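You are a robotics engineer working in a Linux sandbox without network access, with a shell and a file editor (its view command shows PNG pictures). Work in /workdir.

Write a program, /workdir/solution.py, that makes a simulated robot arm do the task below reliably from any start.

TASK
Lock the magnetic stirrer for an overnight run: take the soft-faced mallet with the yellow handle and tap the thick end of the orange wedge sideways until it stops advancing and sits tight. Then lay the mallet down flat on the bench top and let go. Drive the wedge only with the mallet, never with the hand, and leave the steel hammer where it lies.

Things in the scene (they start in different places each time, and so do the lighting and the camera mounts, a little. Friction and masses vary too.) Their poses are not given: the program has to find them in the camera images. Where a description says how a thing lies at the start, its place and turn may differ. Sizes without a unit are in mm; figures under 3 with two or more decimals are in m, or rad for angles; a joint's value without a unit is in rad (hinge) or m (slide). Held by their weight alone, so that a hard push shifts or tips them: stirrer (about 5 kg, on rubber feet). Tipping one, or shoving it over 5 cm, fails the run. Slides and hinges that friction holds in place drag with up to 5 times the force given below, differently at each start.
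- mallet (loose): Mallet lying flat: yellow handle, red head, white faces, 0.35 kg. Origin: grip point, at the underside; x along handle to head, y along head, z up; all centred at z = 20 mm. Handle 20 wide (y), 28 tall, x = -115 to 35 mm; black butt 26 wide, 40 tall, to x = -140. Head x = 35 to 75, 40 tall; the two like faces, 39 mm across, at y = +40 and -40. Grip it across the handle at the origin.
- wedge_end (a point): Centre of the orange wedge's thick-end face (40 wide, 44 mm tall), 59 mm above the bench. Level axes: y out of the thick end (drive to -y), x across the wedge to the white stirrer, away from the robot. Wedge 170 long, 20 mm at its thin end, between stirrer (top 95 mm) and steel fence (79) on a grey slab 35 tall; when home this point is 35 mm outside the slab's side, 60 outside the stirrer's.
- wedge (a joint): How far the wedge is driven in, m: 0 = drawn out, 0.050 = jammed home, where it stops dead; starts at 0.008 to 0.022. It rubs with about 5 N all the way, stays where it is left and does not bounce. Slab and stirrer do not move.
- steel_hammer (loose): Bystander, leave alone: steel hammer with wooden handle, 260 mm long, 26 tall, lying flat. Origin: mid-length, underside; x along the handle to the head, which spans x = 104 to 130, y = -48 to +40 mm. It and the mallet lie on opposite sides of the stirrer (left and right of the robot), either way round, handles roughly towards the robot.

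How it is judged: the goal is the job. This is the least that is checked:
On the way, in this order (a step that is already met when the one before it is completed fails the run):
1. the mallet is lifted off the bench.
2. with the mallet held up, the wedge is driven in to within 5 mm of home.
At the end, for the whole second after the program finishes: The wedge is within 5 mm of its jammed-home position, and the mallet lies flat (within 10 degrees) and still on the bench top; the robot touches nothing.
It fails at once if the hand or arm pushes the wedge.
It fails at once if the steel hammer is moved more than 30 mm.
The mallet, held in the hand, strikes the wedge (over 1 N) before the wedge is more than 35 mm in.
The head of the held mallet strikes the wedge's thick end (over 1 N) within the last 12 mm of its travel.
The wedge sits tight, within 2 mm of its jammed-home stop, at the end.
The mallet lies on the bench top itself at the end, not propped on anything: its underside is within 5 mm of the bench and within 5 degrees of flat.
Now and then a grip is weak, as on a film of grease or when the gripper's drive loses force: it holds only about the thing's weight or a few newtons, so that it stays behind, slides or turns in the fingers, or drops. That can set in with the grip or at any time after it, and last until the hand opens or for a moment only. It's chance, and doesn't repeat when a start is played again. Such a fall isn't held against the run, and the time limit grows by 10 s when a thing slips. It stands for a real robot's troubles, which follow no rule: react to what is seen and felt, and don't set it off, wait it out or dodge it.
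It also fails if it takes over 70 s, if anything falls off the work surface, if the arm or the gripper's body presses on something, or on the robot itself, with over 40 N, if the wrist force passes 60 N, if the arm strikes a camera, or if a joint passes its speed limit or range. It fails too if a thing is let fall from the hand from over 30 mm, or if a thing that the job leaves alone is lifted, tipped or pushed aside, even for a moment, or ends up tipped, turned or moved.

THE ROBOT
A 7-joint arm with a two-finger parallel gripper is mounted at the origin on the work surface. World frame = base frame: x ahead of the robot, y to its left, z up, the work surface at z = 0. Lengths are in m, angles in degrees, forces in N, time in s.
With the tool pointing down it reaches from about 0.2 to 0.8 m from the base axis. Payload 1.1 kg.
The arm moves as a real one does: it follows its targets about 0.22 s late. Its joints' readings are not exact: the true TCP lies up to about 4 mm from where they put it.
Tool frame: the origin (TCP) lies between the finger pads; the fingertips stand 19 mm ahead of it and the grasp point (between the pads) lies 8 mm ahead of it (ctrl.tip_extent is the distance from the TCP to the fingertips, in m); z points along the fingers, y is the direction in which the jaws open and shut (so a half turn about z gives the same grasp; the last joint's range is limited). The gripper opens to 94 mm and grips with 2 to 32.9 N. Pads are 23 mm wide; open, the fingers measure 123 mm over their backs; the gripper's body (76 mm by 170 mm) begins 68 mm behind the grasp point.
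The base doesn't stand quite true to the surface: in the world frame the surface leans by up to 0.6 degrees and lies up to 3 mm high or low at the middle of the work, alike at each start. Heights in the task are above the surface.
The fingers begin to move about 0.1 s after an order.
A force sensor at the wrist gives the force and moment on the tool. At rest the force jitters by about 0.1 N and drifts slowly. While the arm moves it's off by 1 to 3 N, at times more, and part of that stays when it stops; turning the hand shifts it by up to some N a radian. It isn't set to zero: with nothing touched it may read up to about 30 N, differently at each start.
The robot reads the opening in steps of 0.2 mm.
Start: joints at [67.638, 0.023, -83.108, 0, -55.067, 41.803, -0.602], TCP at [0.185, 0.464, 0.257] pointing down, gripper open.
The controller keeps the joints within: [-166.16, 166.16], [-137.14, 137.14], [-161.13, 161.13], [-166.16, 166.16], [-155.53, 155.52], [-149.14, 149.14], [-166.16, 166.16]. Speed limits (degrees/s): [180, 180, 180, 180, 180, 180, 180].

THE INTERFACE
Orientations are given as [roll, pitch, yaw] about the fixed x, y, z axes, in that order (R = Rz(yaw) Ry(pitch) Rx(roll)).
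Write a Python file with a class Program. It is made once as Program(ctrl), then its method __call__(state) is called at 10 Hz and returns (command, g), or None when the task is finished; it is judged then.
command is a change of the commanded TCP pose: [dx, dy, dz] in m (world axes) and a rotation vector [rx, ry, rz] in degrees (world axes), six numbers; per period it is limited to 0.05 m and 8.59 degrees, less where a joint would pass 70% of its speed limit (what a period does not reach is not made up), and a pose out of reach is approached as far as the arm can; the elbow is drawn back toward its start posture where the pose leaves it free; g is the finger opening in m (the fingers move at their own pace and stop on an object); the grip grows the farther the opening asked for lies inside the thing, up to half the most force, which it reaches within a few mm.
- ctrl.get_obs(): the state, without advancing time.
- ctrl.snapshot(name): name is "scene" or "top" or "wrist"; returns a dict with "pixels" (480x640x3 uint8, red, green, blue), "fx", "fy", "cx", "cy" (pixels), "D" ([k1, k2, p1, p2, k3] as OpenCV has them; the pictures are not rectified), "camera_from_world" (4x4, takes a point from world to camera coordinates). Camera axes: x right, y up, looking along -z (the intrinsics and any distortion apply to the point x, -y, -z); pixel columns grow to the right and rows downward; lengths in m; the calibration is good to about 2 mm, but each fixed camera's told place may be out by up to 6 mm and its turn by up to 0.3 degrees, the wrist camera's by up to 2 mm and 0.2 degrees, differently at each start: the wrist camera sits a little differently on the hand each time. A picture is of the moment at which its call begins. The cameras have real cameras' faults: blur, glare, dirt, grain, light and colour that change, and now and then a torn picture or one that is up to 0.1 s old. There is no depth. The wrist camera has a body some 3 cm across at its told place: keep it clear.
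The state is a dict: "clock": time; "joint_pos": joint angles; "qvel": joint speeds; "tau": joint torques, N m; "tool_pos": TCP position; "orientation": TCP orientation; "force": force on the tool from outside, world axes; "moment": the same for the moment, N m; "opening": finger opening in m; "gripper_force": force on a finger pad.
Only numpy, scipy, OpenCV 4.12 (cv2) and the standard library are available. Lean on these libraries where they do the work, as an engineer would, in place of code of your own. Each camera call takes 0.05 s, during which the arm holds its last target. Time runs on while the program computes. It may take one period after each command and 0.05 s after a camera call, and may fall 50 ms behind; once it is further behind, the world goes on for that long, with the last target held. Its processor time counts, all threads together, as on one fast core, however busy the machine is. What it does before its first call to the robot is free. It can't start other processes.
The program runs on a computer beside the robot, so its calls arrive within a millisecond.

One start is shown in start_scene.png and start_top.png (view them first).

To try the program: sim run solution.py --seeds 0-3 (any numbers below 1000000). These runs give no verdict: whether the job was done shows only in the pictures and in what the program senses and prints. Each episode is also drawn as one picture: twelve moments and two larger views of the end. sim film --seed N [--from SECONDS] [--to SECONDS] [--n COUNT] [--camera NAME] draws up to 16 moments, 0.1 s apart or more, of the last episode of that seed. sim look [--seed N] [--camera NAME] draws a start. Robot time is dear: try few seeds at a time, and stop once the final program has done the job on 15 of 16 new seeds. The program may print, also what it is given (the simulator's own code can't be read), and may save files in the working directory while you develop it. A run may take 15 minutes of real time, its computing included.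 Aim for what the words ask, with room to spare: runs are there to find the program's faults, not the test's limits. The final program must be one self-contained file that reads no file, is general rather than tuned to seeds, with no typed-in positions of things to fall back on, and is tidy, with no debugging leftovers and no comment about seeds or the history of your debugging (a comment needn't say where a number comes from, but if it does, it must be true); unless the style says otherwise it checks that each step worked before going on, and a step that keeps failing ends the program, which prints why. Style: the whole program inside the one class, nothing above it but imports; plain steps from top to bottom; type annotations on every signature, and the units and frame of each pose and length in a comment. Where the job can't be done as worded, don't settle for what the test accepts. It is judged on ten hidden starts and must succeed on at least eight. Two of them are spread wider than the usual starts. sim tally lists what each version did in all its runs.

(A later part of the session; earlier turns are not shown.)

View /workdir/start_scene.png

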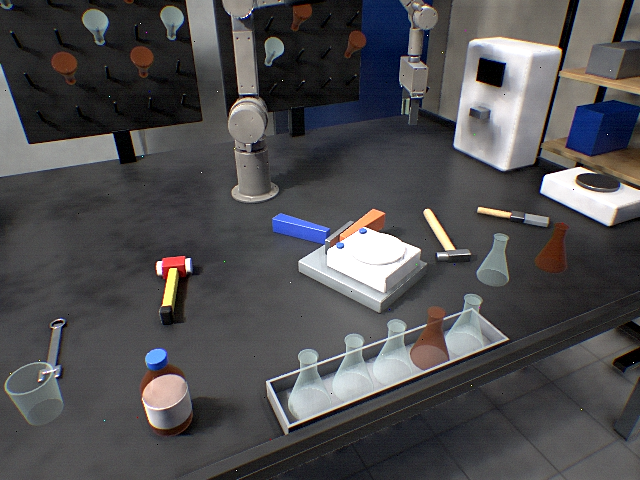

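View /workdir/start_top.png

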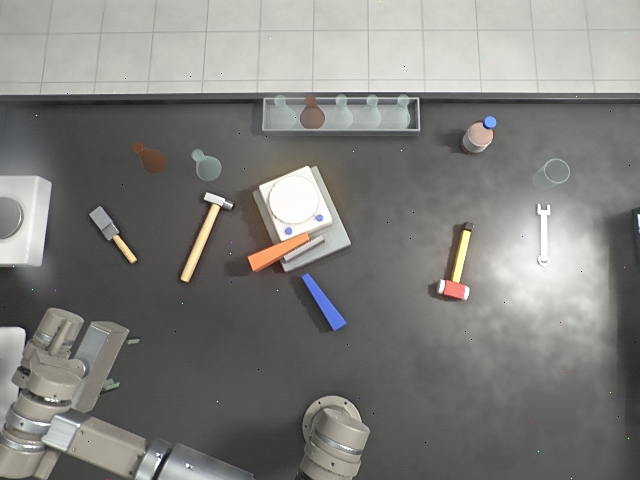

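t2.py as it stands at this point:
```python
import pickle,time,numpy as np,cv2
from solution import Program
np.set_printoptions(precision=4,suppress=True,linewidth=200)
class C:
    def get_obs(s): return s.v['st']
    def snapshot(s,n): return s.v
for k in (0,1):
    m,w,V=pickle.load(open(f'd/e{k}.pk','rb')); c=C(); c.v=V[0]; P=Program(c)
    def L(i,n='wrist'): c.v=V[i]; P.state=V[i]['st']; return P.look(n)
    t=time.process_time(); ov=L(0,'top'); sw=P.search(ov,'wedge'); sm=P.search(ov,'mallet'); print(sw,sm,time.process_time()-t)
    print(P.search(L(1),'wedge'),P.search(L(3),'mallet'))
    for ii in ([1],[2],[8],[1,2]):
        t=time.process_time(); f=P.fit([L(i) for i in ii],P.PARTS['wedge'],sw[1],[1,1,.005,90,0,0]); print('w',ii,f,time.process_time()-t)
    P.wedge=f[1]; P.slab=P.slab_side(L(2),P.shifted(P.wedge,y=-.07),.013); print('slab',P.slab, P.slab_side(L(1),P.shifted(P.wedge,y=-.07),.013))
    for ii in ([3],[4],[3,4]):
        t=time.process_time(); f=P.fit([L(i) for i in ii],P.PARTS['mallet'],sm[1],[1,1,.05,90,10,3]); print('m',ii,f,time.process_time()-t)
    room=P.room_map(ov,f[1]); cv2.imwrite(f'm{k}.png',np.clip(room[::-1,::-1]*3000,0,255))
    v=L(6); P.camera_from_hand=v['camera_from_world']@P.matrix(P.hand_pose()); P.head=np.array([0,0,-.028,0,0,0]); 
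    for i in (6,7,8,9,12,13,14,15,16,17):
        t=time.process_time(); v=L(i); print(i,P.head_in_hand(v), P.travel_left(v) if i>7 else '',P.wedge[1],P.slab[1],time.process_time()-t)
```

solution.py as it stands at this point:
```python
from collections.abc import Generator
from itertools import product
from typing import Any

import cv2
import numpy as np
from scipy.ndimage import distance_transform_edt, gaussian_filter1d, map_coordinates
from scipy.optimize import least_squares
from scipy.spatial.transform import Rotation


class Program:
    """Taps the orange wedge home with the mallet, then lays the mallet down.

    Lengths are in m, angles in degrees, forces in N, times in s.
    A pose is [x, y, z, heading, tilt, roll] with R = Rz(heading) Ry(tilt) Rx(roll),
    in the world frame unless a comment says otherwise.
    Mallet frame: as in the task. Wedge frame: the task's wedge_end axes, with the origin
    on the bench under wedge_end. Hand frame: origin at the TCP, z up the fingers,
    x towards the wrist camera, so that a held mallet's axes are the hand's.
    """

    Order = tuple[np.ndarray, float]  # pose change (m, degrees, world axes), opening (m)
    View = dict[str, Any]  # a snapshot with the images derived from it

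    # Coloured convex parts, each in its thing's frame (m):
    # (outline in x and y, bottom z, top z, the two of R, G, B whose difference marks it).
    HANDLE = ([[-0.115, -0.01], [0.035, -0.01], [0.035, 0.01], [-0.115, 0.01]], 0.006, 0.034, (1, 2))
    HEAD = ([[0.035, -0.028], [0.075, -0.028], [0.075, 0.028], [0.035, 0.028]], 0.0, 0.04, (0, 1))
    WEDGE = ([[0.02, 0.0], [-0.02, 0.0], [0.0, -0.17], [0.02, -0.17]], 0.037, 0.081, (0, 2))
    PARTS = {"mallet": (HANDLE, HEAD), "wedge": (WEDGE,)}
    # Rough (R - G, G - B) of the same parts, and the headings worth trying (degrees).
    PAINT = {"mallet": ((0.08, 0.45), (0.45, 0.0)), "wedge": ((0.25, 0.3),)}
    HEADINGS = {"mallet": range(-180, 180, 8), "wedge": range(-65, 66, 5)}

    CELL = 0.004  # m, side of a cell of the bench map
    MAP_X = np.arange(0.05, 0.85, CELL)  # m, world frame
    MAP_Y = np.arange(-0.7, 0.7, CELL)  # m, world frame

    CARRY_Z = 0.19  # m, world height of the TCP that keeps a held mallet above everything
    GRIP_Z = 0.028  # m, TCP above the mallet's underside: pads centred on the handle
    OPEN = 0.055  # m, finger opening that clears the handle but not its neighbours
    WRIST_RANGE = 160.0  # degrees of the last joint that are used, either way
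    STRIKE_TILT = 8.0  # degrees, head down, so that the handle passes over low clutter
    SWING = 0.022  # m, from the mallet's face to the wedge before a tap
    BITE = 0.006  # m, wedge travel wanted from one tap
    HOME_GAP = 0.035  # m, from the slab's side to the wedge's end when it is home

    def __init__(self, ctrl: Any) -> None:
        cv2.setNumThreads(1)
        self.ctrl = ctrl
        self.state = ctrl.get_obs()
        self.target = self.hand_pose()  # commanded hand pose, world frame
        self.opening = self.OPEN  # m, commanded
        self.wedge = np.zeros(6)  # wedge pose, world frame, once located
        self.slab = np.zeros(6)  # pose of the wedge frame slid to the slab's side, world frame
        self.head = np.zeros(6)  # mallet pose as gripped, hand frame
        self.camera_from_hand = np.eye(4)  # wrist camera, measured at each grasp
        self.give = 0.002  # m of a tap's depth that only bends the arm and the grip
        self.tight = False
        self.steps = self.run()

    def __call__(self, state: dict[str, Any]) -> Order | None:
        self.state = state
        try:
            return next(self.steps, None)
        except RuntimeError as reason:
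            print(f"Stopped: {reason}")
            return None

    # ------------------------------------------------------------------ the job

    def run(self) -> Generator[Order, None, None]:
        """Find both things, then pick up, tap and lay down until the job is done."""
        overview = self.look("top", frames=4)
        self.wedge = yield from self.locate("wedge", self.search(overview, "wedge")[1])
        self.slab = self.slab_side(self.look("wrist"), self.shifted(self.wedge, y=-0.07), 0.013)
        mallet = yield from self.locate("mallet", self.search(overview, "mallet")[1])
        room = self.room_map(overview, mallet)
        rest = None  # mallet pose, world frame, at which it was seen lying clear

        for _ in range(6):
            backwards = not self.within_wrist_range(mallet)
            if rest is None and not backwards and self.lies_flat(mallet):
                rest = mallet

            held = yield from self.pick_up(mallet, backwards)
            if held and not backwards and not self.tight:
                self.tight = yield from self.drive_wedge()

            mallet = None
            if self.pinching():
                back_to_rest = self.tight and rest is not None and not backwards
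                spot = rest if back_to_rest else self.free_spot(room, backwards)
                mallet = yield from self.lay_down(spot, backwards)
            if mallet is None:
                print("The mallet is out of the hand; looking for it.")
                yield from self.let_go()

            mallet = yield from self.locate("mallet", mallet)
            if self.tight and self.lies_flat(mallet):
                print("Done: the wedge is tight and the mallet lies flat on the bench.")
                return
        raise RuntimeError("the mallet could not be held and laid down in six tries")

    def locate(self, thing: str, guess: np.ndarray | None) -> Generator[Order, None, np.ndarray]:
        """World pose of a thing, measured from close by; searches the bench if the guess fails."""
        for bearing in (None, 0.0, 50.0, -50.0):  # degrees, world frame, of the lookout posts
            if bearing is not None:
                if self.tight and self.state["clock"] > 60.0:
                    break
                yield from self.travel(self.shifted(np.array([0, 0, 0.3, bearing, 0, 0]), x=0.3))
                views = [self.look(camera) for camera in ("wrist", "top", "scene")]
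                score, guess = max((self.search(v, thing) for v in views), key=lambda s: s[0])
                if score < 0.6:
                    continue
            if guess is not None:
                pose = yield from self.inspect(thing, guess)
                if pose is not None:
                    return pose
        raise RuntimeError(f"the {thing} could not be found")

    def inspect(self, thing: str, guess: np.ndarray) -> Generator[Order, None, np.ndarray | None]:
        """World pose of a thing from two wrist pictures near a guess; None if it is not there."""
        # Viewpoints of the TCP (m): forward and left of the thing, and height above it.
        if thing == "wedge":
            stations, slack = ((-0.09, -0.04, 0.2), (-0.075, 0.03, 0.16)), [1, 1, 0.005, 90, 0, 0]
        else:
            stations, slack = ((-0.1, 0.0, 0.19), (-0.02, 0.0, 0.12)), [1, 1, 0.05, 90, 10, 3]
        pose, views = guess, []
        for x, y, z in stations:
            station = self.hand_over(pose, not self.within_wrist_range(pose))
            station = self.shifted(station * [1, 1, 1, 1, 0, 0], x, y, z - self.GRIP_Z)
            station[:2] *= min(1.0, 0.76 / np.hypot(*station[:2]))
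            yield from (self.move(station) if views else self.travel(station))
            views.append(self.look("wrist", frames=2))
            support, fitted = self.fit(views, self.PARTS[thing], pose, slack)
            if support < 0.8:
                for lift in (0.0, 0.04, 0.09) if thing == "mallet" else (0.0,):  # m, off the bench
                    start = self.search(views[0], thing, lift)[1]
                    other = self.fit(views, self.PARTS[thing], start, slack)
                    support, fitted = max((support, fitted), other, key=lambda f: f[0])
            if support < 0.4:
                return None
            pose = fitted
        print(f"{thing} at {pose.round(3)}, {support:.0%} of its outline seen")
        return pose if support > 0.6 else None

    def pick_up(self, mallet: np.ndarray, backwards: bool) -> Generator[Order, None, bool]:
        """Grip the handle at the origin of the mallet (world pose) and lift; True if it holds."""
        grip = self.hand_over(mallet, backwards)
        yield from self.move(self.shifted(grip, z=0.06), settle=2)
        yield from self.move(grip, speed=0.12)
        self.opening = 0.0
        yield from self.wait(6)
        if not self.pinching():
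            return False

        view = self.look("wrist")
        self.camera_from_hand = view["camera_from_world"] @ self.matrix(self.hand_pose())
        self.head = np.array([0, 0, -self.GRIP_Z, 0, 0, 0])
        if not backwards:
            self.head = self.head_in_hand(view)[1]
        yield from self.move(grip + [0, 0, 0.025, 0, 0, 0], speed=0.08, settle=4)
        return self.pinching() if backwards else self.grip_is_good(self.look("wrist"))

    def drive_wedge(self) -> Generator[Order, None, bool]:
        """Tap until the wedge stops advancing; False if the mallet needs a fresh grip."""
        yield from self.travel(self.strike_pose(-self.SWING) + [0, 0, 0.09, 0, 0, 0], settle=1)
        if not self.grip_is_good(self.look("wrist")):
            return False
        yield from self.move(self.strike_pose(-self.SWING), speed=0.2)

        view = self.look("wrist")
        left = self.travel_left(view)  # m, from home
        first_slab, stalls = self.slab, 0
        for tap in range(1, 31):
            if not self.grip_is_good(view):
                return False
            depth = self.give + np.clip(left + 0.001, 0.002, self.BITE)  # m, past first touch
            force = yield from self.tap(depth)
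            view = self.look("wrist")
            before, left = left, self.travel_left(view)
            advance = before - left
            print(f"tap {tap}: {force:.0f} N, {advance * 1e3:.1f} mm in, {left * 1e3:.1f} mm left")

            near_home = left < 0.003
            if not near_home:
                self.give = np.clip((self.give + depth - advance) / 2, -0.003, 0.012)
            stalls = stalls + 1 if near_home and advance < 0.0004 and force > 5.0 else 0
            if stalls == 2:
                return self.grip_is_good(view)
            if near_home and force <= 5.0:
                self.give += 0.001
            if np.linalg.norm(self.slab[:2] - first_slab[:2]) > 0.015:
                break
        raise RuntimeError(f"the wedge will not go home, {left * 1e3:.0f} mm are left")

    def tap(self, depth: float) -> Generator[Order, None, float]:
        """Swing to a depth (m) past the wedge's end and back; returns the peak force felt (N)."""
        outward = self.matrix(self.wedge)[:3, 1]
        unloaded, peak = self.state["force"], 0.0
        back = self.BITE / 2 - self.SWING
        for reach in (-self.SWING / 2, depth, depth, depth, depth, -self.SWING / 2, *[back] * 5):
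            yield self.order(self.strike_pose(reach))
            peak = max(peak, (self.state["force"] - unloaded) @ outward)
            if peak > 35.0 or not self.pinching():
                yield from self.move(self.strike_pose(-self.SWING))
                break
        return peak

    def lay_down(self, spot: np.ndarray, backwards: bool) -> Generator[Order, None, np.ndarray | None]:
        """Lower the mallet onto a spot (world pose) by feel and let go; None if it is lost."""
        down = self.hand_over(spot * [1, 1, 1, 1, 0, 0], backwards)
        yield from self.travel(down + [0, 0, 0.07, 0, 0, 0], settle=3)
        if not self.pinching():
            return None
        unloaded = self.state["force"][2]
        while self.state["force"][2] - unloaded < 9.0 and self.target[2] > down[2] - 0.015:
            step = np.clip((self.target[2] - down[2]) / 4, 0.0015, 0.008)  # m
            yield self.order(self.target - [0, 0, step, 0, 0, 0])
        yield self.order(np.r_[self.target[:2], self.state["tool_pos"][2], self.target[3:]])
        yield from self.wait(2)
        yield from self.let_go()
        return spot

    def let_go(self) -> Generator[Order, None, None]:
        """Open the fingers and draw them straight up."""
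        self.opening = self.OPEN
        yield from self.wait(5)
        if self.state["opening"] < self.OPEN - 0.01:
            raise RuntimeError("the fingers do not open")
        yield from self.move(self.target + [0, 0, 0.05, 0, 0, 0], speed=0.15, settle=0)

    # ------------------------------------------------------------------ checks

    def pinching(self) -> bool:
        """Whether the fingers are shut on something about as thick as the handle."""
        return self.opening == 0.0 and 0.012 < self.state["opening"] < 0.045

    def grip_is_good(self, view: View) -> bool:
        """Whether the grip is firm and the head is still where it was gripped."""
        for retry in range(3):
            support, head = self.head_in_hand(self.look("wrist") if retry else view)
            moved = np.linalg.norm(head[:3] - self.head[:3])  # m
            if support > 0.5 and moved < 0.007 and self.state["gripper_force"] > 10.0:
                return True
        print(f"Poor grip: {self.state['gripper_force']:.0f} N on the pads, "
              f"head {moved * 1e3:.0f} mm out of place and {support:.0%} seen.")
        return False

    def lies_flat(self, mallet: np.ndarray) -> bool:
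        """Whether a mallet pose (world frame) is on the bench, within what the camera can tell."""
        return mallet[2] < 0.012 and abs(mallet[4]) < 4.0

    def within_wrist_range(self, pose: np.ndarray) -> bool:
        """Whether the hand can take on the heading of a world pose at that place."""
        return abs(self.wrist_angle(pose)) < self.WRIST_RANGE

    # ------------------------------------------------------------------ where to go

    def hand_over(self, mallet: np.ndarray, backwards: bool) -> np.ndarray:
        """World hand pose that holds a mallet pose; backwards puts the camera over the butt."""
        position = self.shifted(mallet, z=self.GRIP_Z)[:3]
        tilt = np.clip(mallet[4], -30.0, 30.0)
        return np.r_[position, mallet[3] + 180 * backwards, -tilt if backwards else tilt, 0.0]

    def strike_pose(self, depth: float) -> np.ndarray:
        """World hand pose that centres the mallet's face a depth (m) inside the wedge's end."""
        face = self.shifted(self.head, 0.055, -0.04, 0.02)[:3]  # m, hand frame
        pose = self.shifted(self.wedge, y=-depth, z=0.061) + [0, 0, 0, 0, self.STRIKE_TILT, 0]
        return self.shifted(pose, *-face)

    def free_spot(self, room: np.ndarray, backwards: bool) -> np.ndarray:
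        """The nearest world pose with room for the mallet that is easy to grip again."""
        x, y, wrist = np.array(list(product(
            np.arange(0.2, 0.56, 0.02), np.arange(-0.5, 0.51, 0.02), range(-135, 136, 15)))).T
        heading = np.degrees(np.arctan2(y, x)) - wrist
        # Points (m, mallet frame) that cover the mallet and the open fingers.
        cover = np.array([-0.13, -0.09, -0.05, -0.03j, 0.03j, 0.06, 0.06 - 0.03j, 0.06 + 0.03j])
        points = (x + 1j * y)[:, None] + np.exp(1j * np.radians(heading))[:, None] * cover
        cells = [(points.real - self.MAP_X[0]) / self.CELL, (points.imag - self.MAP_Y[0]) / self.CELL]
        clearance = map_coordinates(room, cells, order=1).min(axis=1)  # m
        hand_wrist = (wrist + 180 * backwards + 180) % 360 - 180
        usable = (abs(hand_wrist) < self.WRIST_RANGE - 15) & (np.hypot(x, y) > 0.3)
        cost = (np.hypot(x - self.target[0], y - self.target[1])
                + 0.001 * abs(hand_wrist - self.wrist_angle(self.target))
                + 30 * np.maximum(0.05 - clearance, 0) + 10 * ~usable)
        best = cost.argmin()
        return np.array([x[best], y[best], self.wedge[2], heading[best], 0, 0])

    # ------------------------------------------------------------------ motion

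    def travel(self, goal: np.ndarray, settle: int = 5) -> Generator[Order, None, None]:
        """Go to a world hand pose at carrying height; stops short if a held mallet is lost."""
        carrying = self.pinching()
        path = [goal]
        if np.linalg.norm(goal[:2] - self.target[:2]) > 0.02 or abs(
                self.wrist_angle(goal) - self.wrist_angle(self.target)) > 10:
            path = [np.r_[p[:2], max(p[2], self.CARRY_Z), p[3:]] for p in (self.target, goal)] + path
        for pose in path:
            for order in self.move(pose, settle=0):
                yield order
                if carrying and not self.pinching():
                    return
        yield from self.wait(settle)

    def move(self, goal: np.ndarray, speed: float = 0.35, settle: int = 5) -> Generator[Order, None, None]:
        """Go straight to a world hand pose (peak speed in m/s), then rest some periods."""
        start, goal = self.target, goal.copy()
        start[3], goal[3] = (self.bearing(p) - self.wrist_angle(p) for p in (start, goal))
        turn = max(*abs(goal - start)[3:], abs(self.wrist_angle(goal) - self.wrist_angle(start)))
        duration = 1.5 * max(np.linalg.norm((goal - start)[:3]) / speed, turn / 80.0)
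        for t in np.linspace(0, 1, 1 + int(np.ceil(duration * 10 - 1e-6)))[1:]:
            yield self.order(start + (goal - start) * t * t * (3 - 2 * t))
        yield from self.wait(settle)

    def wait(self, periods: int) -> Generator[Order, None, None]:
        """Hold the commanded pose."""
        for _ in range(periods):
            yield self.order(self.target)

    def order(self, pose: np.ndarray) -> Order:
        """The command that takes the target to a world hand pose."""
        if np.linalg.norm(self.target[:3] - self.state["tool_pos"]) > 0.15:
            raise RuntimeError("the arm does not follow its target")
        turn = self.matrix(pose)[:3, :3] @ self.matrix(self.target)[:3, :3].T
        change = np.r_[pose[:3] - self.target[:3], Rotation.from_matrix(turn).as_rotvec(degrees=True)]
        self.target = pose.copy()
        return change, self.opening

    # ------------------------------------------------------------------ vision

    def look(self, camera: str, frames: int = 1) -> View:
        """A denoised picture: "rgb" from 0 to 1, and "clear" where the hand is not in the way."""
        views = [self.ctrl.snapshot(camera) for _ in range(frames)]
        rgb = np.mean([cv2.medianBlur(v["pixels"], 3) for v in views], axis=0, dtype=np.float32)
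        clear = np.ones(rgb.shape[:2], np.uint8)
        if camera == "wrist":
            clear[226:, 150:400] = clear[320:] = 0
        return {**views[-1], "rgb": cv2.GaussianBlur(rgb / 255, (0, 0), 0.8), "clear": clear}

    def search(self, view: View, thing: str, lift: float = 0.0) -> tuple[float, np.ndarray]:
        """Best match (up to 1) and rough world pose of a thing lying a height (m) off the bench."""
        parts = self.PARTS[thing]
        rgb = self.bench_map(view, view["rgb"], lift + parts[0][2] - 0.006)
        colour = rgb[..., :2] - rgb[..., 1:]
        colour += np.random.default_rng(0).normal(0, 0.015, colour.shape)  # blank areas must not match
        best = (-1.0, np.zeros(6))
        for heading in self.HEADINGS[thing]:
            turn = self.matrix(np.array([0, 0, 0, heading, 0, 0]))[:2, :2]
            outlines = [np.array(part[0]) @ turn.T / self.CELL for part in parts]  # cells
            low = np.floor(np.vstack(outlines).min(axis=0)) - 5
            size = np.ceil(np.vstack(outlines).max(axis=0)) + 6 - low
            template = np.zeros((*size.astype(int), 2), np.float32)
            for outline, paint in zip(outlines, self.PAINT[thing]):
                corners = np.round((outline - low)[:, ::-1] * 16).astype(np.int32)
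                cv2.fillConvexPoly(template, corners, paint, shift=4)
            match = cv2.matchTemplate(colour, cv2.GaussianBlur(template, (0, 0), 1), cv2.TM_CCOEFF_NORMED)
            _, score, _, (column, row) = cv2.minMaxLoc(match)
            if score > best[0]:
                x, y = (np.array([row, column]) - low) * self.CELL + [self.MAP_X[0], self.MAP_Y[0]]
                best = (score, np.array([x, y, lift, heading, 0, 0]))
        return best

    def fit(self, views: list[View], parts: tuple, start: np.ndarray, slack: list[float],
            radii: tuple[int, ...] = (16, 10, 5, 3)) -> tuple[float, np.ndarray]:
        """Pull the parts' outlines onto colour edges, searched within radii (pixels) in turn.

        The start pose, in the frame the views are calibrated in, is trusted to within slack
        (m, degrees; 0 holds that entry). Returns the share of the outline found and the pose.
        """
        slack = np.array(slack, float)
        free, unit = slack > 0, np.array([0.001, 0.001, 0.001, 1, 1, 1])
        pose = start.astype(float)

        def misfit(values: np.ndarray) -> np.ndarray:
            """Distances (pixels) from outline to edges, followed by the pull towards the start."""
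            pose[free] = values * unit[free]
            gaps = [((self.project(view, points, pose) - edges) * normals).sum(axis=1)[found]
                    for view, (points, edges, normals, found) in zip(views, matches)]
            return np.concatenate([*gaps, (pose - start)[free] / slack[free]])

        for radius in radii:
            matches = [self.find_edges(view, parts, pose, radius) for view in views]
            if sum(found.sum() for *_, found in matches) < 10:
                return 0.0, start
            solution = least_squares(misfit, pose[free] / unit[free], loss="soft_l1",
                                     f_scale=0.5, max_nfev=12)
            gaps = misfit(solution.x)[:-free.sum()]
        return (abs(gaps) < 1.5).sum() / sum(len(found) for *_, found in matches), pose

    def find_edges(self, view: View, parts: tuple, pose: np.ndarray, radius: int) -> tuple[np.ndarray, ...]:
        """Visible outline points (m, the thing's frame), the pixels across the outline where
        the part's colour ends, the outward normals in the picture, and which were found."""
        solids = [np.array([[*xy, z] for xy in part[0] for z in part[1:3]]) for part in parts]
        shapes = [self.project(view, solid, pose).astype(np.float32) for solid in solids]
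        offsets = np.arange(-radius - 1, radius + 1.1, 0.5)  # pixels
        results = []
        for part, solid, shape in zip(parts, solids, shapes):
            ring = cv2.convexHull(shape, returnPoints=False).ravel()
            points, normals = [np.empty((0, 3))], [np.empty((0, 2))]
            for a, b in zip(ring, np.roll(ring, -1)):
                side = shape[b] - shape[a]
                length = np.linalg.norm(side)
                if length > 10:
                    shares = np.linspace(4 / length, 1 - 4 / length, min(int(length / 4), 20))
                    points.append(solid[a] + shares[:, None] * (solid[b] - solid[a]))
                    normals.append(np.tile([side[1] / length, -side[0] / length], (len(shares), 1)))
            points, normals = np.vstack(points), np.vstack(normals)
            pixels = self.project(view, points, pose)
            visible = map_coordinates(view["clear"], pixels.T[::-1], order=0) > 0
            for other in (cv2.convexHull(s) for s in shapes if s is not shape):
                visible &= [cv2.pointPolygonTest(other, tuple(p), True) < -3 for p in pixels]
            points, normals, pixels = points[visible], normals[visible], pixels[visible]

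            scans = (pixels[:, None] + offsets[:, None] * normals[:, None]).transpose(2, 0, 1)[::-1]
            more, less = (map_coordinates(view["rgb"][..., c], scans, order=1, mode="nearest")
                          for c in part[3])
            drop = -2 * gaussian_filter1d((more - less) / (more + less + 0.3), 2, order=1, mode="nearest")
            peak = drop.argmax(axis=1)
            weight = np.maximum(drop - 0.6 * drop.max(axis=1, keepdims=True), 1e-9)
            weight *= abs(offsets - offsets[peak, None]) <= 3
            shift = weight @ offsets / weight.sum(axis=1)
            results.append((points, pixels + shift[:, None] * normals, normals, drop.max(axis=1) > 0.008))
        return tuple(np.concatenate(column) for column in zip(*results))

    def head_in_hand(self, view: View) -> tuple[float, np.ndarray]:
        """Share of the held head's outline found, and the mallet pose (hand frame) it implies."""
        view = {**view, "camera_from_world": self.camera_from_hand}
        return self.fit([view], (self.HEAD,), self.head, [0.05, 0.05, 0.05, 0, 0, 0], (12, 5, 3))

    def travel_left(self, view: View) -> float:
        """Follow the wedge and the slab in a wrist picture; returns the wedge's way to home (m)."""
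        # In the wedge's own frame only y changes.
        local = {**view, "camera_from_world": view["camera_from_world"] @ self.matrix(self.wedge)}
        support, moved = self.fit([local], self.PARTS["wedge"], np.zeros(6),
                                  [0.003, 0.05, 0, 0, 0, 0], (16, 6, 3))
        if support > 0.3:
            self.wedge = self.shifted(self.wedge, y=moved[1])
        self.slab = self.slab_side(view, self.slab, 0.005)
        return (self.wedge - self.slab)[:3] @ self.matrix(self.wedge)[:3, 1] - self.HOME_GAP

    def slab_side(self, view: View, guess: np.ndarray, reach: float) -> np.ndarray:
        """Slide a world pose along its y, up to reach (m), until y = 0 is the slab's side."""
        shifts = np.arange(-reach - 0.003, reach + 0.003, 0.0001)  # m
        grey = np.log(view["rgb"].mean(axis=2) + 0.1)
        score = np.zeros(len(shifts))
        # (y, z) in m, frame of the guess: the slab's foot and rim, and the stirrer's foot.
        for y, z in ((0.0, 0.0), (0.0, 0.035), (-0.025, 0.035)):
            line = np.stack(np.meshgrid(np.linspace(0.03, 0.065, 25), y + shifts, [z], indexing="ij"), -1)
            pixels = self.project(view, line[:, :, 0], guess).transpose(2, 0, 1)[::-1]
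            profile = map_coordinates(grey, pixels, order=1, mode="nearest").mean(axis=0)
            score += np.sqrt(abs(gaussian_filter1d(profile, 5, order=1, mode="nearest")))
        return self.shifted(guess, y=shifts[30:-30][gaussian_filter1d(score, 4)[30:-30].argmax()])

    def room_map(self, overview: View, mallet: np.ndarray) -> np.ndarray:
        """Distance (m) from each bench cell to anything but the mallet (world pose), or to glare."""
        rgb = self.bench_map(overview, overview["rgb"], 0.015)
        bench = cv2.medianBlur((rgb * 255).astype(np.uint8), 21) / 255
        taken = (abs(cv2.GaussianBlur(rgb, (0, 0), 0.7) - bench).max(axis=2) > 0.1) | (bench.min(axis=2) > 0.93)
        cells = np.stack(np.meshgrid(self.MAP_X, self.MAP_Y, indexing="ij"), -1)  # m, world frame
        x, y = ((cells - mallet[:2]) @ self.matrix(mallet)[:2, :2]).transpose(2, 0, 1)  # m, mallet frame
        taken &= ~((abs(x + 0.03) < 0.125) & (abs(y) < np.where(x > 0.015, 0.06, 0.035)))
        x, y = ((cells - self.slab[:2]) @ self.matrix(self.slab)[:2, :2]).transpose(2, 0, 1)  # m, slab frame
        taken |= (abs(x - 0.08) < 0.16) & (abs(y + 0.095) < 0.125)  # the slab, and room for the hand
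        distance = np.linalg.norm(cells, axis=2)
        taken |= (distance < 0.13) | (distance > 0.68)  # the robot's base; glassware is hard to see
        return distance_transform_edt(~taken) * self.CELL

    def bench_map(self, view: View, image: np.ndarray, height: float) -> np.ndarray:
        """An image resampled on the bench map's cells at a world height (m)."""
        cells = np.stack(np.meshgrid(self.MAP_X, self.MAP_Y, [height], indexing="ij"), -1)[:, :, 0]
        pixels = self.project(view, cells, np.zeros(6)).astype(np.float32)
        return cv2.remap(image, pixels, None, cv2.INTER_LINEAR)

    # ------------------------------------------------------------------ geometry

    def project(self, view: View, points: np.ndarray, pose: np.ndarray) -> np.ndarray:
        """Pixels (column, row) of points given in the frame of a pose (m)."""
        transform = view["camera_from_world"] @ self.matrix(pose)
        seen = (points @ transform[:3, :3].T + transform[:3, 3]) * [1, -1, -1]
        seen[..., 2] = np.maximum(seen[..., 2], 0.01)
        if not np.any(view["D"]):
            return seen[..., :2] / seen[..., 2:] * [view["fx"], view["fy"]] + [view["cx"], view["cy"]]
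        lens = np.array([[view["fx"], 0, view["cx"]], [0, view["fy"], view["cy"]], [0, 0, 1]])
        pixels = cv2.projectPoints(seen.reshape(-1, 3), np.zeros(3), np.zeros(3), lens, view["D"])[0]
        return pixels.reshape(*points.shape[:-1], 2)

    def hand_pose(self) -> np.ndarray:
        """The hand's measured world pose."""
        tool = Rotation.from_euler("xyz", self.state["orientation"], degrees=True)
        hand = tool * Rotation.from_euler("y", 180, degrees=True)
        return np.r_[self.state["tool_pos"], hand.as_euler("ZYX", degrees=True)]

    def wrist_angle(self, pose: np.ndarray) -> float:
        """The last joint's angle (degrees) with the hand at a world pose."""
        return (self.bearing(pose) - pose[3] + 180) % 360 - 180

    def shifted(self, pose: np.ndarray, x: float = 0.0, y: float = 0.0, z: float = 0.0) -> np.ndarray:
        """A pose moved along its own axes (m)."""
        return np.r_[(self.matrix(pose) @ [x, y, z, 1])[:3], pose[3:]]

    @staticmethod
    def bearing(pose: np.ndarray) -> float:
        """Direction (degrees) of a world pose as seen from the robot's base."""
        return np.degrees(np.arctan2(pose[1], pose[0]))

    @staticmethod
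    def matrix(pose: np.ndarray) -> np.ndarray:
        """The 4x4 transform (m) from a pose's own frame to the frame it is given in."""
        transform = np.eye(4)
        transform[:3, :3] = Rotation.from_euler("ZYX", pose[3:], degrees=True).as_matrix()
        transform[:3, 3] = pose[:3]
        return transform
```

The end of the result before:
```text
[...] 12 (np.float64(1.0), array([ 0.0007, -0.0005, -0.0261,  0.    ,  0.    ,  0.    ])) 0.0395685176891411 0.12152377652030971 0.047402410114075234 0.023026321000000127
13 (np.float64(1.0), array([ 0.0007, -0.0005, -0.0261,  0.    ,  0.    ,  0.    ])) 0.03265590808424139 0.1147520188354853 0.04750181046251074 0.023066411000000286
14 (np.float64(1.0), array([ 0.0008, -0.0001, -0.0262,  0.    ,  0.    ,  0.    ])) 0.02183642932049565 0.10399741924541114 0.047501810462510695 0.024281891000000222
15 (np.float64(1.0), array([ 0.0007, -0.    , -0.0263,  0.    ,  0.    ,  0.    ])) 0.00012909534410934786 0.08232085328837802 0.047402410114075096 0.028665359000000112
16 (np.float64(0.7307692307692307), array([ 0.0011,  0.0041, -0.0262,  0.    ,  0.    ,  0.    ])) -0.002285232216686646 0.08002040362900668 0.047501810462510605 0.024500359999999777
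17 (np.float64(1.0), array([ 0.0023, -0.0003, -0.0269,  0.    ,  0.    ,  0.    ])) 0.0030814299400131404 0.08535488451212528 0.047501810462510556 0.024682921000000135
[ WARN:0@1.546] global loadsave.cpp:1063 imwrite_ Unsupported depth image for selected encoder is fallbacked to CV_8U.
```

```bash
cd /workdir; cat > t3.py <<'E'
import pickle,time,numpy as np,cv2
from solution import Program
class C:
    def get_obs(s): return s.v['st']
    def snapshot(s,n): return s.v
rows=[]
for k in (0,1):
    m,w,V=pickle.load(open(f'd/e{k}.pk','rb')); c=C(); c.v=V[0]; P=Program(c)
    def L(i,n='wrist'): c.v=V[i]; P.state=V[i]['st']; return P.look(n)
    A=[];B=[]
    for i,ch,(x,y) in ((1,(0,2),(260,120)),(7,(0,1),(180,150)),(9,(0,2),(370,160)),(3,(1,2),(210,100))):
        v=L(i); r=v['rgb']; a,b=r[...,ch[0]],r[...,ch[1]]
        A.append(cv2.resize(np.vstack([V[i]['pixels'][y:y+110,x:x+200,::-1]]+[np.dstack([np.clip(f[y:y+110,x:x+200]*350+50,0,255).astype(np.uint8)]*3) for f in ((a-b)/(a+b+.3),a-b)]),None,fx=2.5,fy=2.5,interpolation=cv2.INTER_NEAREST))
    rows.append(np.hstack(A))
    print(V[1]['pixels'][145:162,320].tolist()); print(V[1]['pixels'][170,270:288].tolist())
cv2.imwrite('m.png',np.vstack(rows))
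E
python3 t3.py
```

View /workdir/m.png

```text
[[77, 77, 68], [76, 75, 67], [75, 74, 66], [77, 76, 68], [76, 75, 68], [76, 75, 67], [79, 76, 67], [84, 74, 62], [95, 73, 54], [125, 86, 57], [195, 142, 99], [240, 178, 122], [255, 192, 126], [255, 198, 126], [255, 200, 126], [255, 200, 125], [255, 201, 125]]
[[94, 92, 82], [94, 91, 82], [95, 90, 79], [100, 89, 75], [111, 88, 68], [137, 98, 68], [187, 132, 91], [226, 163, 110], [253, 189, 126], [255, 201, 130], [255, 203, 129], [255, 204, 129], [255, 205, 130], [255, 206, 131], [255, 204, 130], [255, 204, 129], [255, 204, 129], [255, 203, 128]]
[[47, 28, 20], [77, 47, 33], [110, 68, 49], [135, 83, 59], [149, 90, 64], [154, 91, 63], [157, 92, 62], [157, 92, 61], [159, 93, 62], [159, 93, 62], [159, 92, 62], [159, 92, 61], [159, 92, 61], [160, 93, 62], [161, 93, 62], [162, 94, 63], [162, 94, 62]]
[[45, 47, 48], [44, 47, 47], [44, 46, 47], [44, 47, 47], [44, 47, 47], [44, 46, 47], [44, 46, 47], [46, 46, 46], [47, 44, 43], [53, 45, 41], [64, 45, 36], [90, 58, 43], [123, 77, 56], [149, 92, 66], [161, 97, 67], [165, 97, 66], [167, 97, 65], [167, 96, 64]]
```

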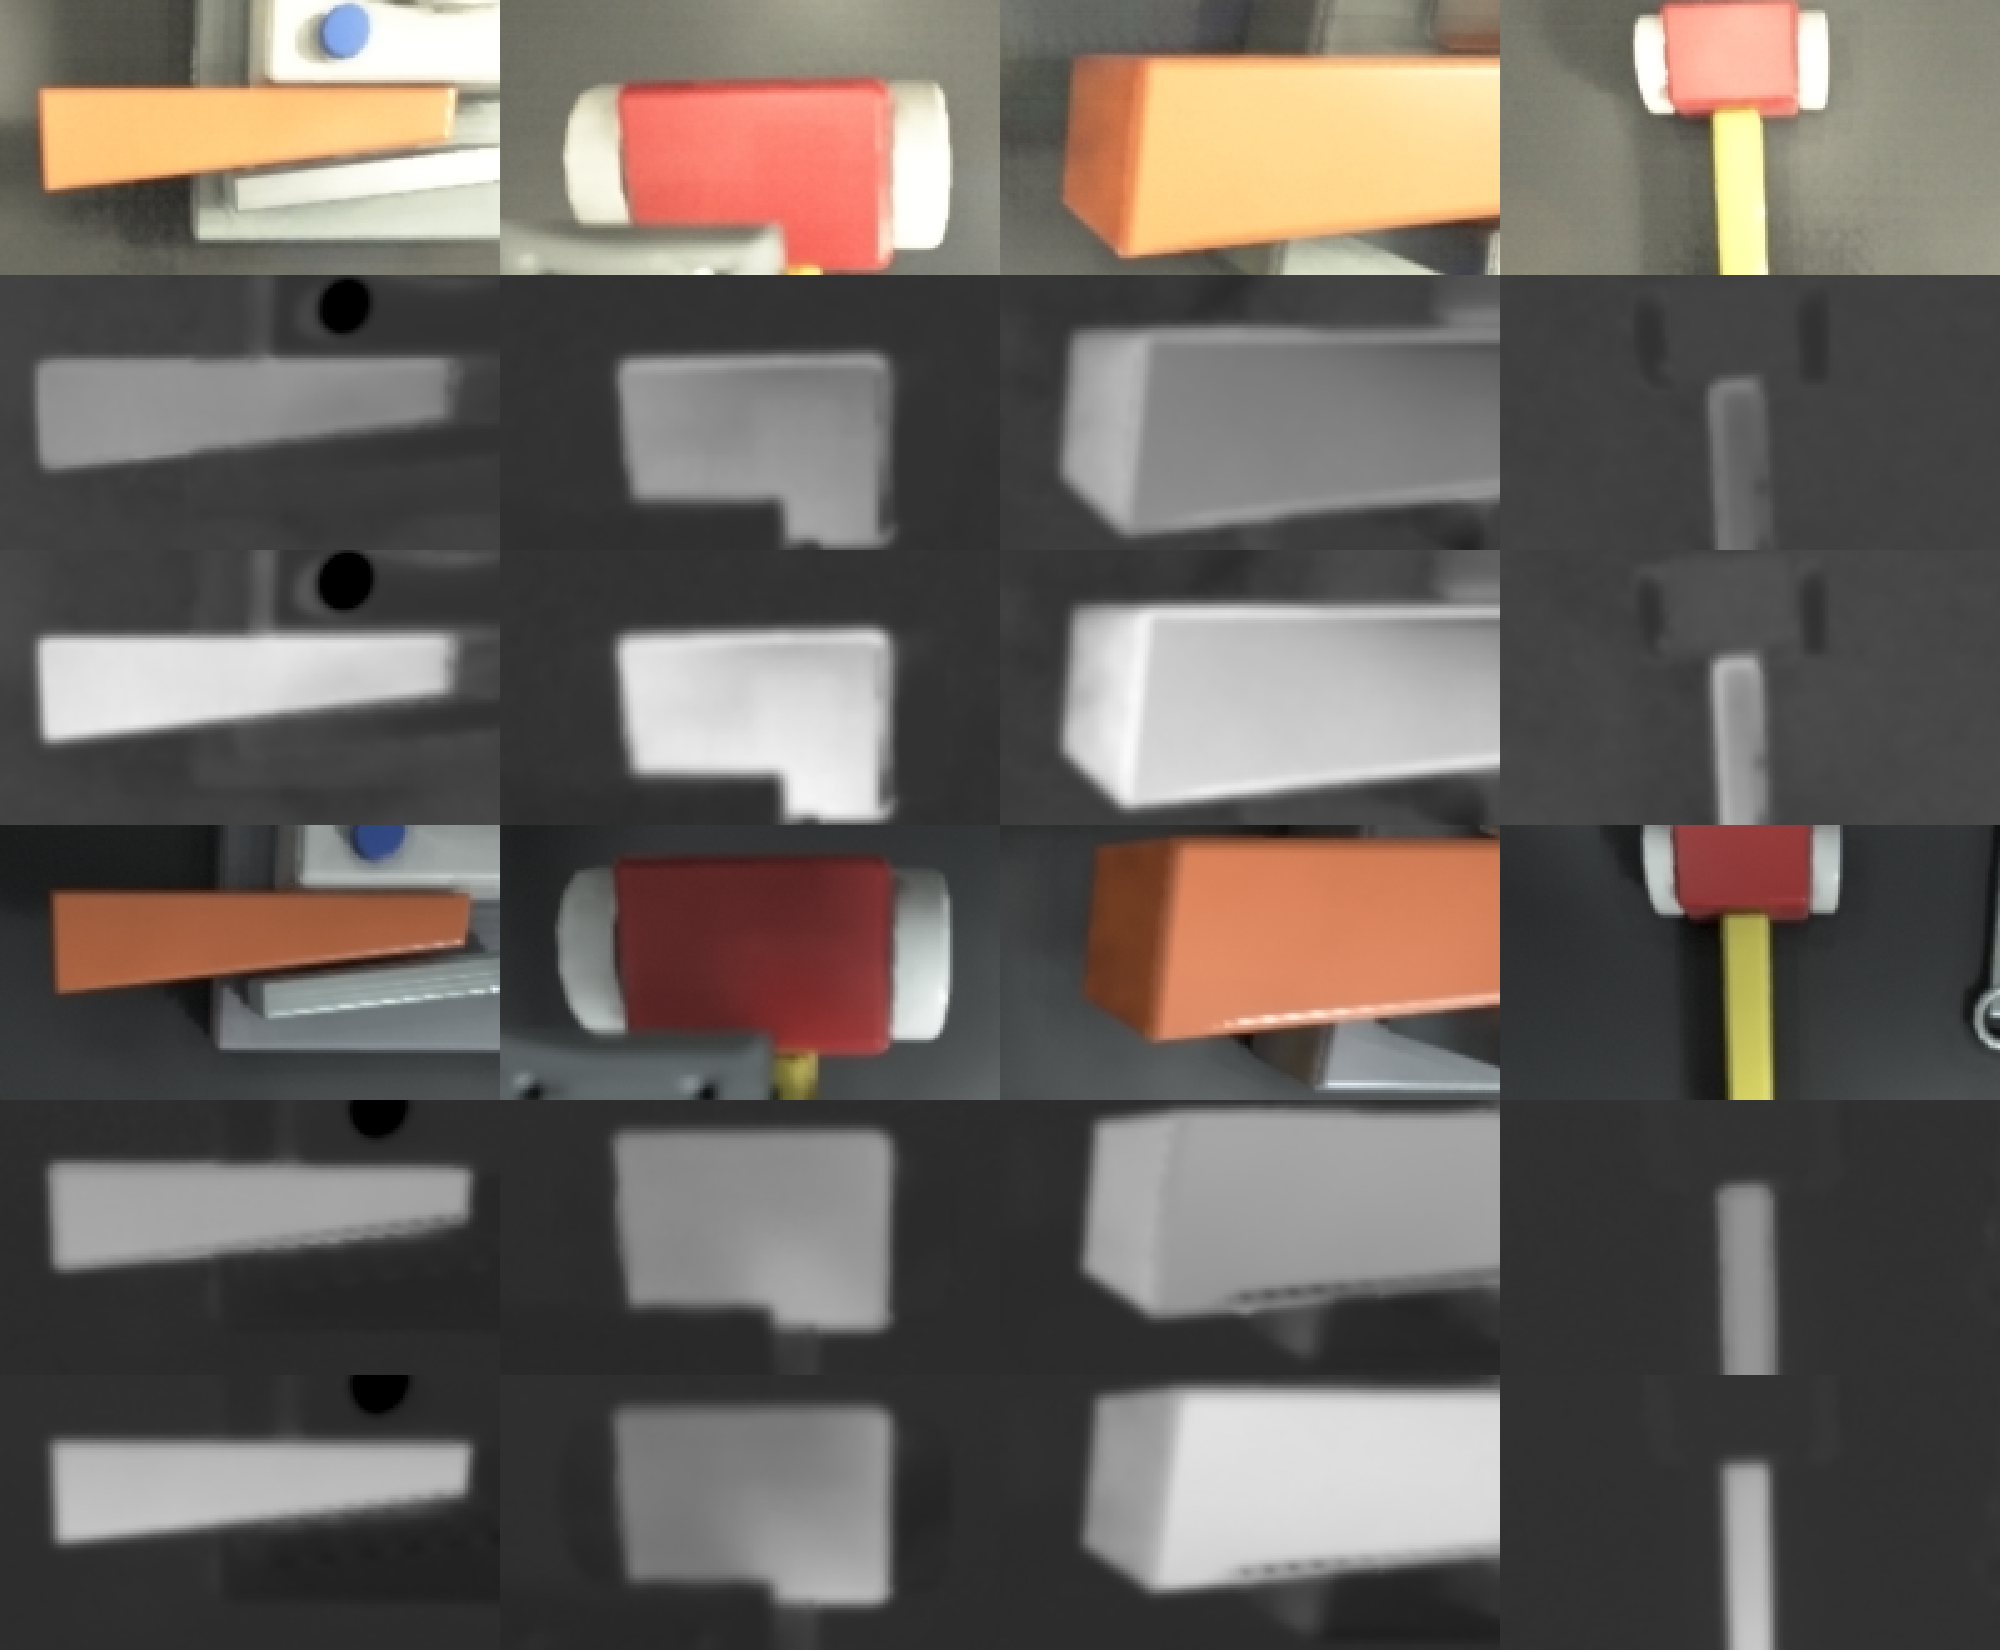

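```bash
cd /workdir; python3 - <<'E'
s=open('solution.py').read()
s=s.replace("gaussian_filter1d((more - less) / (more + less + 0.3), 2,","gaussian_filter1d(more - less, 2,")
s=s.replace('''            """Distances (pixels) from outline to edges, followed by the pull towards the start."""
            pose[free] = values * unit[free]
''','''            """Gaps (pixels) between outline and edges, then the pull towards the start.
            The last value is the number of pixels by which blur swells the outline."""
            pose[free] = values[:-1] * unit[free]
''')
s=s.replace("return np.concatenate([*gaps, (pose - start)[free] / slack[free]])","return np.r_[np.concatenate(gaps) + values[-1], (pose - start)[free] / slack[free], values[-1]]")
s=s.replace("least_squares(misfit, pose[free] / unit[free], loss","least_squares(misfit, np.r_[pose[free] / unit[free], 0.0], loss")
s=s.replace("[:-free.sum()]","[:-len(solution.x)]").replace("(12, 5, 3))","(20, 8, 3))")
open('solution.py','w').write(s)
E
python3 t2.py 2>&1; python3 -c "
import cv2,numpy as np
cv2.imwrite('m.png',cv2.resize(np.hstack([cv2.imread('m0.png'),cv2.imread('m1.png')]),None,fx=2,fy=2))"
```

View /workdir/m.png

```text
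[ WARN:0@1.501] global loadsave.cpp:1063 imwrite_ Unsupported depth image for selected encoder is fallbacked to CV_8U.
(0.8990724086761475, array([0.534, 0.064, 0.   , 0.   , 0.   , 0.   ])) (0.9213154911994934, array([ 0.562,  0.372,  0.   , 36.   ,  0.   ,  0.   ])) 0.4964500689999999
(0.9329617023468018, array([0.526, 0.064, 0.   , 0.   , 0.   , 0.   ])) (0.8851205110549927, array([ 0.554,  0.368,  0.   , 28.   ,  0.   ,  0.   ]))
w [1] (np.float64(0.9814814814814815), array([ 0.5283,  0.0629,  0.0012, -1.5695,  0.    ,  0.    ])) 0.026566619000000014
w [2] (np.float64(0.9818181818181818), array([ 0.5283,  0.0602,  0.0012, -1.5253,  0.    ,  0.    ])) 0.024336030999999814
w [8] (np.float64(1.0), array([ 0.5273,  0.0595,  0.0003, -1.5974,  0.    ,  0.    ])) 0.02516374999999993
w [1, 2] (np.float64(0.9727272727272728), array([ 0.5282,  0.062 ,  0.0044, -1.5472,  0.    ,  0.    ])) 0.03748417599999998
slab [ 0.5264 -0.0057  0.0044 -1.5472  0.      0.    ] [ 0.5265 -0.0035  0.0044 -1.5472  0.      0.    ]
m [3] (np.float64(0.9841269841269841), array([ 0.5565,  0.3689, -0.0064, 31.1064, -2.1841, -0.6554])) 0.0300502189999996
m [4] (np.float64(0.9736842105263158), array([ 0.5548,  0.3678, -0.001 , 31.2223, -1.2069,  0.0864])) 0.0254941999999998
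m [3, 4] (np.float64(0.9797979797979798), array([ 0.5552,  0.3668,  0.0005, 31.1156, -0.062 , -1.9656])) 0.041924183999999975
6 (np.float64(1.0), array([-0.0102, -0.0003, -0.0273,  0.    ,  0.    ,  0.    ]))  0.062030486759660136 -0.005744794789524923 0.01726500299999989
7 (np.float64(1.0), array([-0.0101, -0.0003, -0.0277,  0.    ,  0.    ,  0.    ]))  0.062030486759660136 -0.005744794789524923 0.016180663999999734
8 (np.float64(1.0), array([-0.0096, -0.0004, -0.0269,  0.    ,  0.    ,  0.    ])) 0.032938275437682574 0.061468966990277124 -0.006444539584280564 0.03544084600000019
9 (np.float64(1.0), array([-0.0098, -0.0004, -0.0269,  0.    ,  0.    ,  0.    ])) 0.03281902604163016 0.06144972461214869 -0.006344576042172671 0.03244843799999986
12 (np.float64(1.0), array([-0.0098, -0.0004, -0.027 ,  0.    ,  0.    ,  0.    ])) 0.03274185036842368 0.06167246770188963 -0.0060446854158488945 0.03179987699999964
13 (np.float64(1.0), array([-0.0099,  0.0001, -0.0269,  0.    ,  0.    ,  0.    ])) 0.028193812075543445 0.05632637919103736 -0.006844393752712477 0.03553978699999982
14 (np.float64(1.0), array([-0.01  ,  0.0002, -0.0272,  0.    ,  0.    ,  0.    ])) 0.01661098464716619 0.04474777461738112 -0.006844393752712526 0.03788810499999995
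15 (np.float64(0.7608695652173914), array([-0.0107,  0.003 , -0.0294,  0.    ,  0.    ,  0.    ])) 0.016618706724694766 0.04185655115847265 -0.009743336473842887 0.041000793999999896
16 (np.float64(0.7608695652173914), array([-0.0109,  0.0031, -0.0297,  0.    ,  0.    ,  0.    ])) -0.07632834780400022 -0.049657127243900374 -0.00834384688433175 0.04039998500000008
17 (np.float64(1.0), array([-0.0095,  0.0002, -0.0274,  0.    ,  0.    ,  0.    ])) -0.07132834780400021 -0.049657127243900374 -0.013342023989728887 0.035987346999999836
(0.8629487156867981, array([ 0.51 ,  0.128,  0.   , -5.   ,  0.   ,  0.   ])) (0.8970107436180115, array([  0.442,  -0.408,   0.   , -20.   ,   0.   ,   0.   ])) 0.476041827
(0.8493838906288147, array([ 0.51,  0.12,  0.  , -5.  ,  0.  ,  0.  ])) (0.9404557943344116, array([  0.442,  -0.412,   0.   , -20.   ,   0.   ,   0.   ]))
w [1] (np.float64(1.0), array([ 0.5124,  0.1212,  0.0049, -6.1647,  0.    ,  0.    ])) 0.020114632999999937
w [2] (np.float64(1.0), array([ 0.5124,  0.1191,  0.0028, -6.1242,  0.    ,  0.    ])) 0.017988102999999978
w [8] (np.float64(1.0), array([ 0.5122,  0.121 ,  0.0049, -6.2306,  0.    ,  0.    ])) 0.02031341200000014
w [1, 2] (np.float64(0.990990990990991), array([ 0.5123,  0.1209,  0.0049, -6.1296,  0.    ,  0.    ])) 0.028593828999999626
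slab [ 0.5044  0.047   0.0049 -6.1296  0.      0.    ] [ 0.5045  0.0485  0.0049 -6.1296  0.      0.    ]
m [3] (np.float64(0.9855072463768116), array([  0.4422,  -0.4117,   0.0019, -17.5226,  -3.1957,   0.1703])) 0.02622599999999986
m [4] (np.float64(1.0), array([  0.4404,  -0.4105,   0.0024, -17.3573,  -0.6221,   0.5509])) 0.03074740800000031
m [3, 4] (np.float64(1.0), array([  0.4419,  -0.4117,   0.0032, -17.4459,  -3.2936,   0.0195])) 0.04167289399999996
6 (np.float64(1.0), array([-0.0006, -0.0002, -0.0218,  0.    ,  0.    ,  0.    ]))  0.12086587828537708 0.046990663117825716 0.015879994000000064
7 (np.float64(1.0), array([ 0.0003, -0.0003, -0.0268,  0.    ,  0.    ,  0.    ]))  0.12086587828537708 0.046990663117825716 0.014513435000000019
8 (np.float64(1.0), array([ 0.0003, -0.0004, -0.0267,  0.    ,  0.    ,  0.    ])) 0.028574928442257744 0.10980441051845079 0.04659294998098825 0.03477225600000011
9 (np.float64(1.0), array([ 0.0003, -0.0004, -0.0267,  0.    ,  0.    ,  0.    ])) 0.03538756355645055 0.12075408465872964 0.050768937917781115 0.03177373800000005
12 (np.float64(1.0), array([ 0.0004, -0.0004, -0.0267,  0.    ,  0.    ,  0.    ])) 0.04030070115583459 0.12086657543259283 0.045996380275732024 0.029257298999999737
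13 (np.float64(1.0), array([ 0.0003, -0.0004, -0.0266,  0.    ,  0.    ,  0.    ])) 0.03311590799452553 0.11392171543673076 0.04619523684415069 0.0321190579999997
14 (np.float64(1.0), array([ 0.0005,  0.    , -0.0268,  0.    ,  0.    ,  0.    ])) 0.02206525679942971 0.10313309912790498 0.04639409341256935 0.03347532700000011
15 (np.float64(1.0), array([ 0.0004,  0.    , -0.0268,  0.    ,  0.    ,  0.    ])) 0.021024301883997128 0.10229695208451609 0.046592949980988015 0.03355273700000039
16 (np.float64(0.75), array([ 0.0009,  0.0041, -0.0263,  0.    ,  0.    ,  0.    ])) 0.019308344034272375 0.10069023292098832 0.04669237826519732 0.03410781700000021
17 (np.float64(1.0), array([ 0.0019, -0.0002, -0.0276,  0.    ,  0.    ,  0.    ])) 0.0028143803064344317 0.08359456979882002 0.04599638027573179 0.035511916000000365
```

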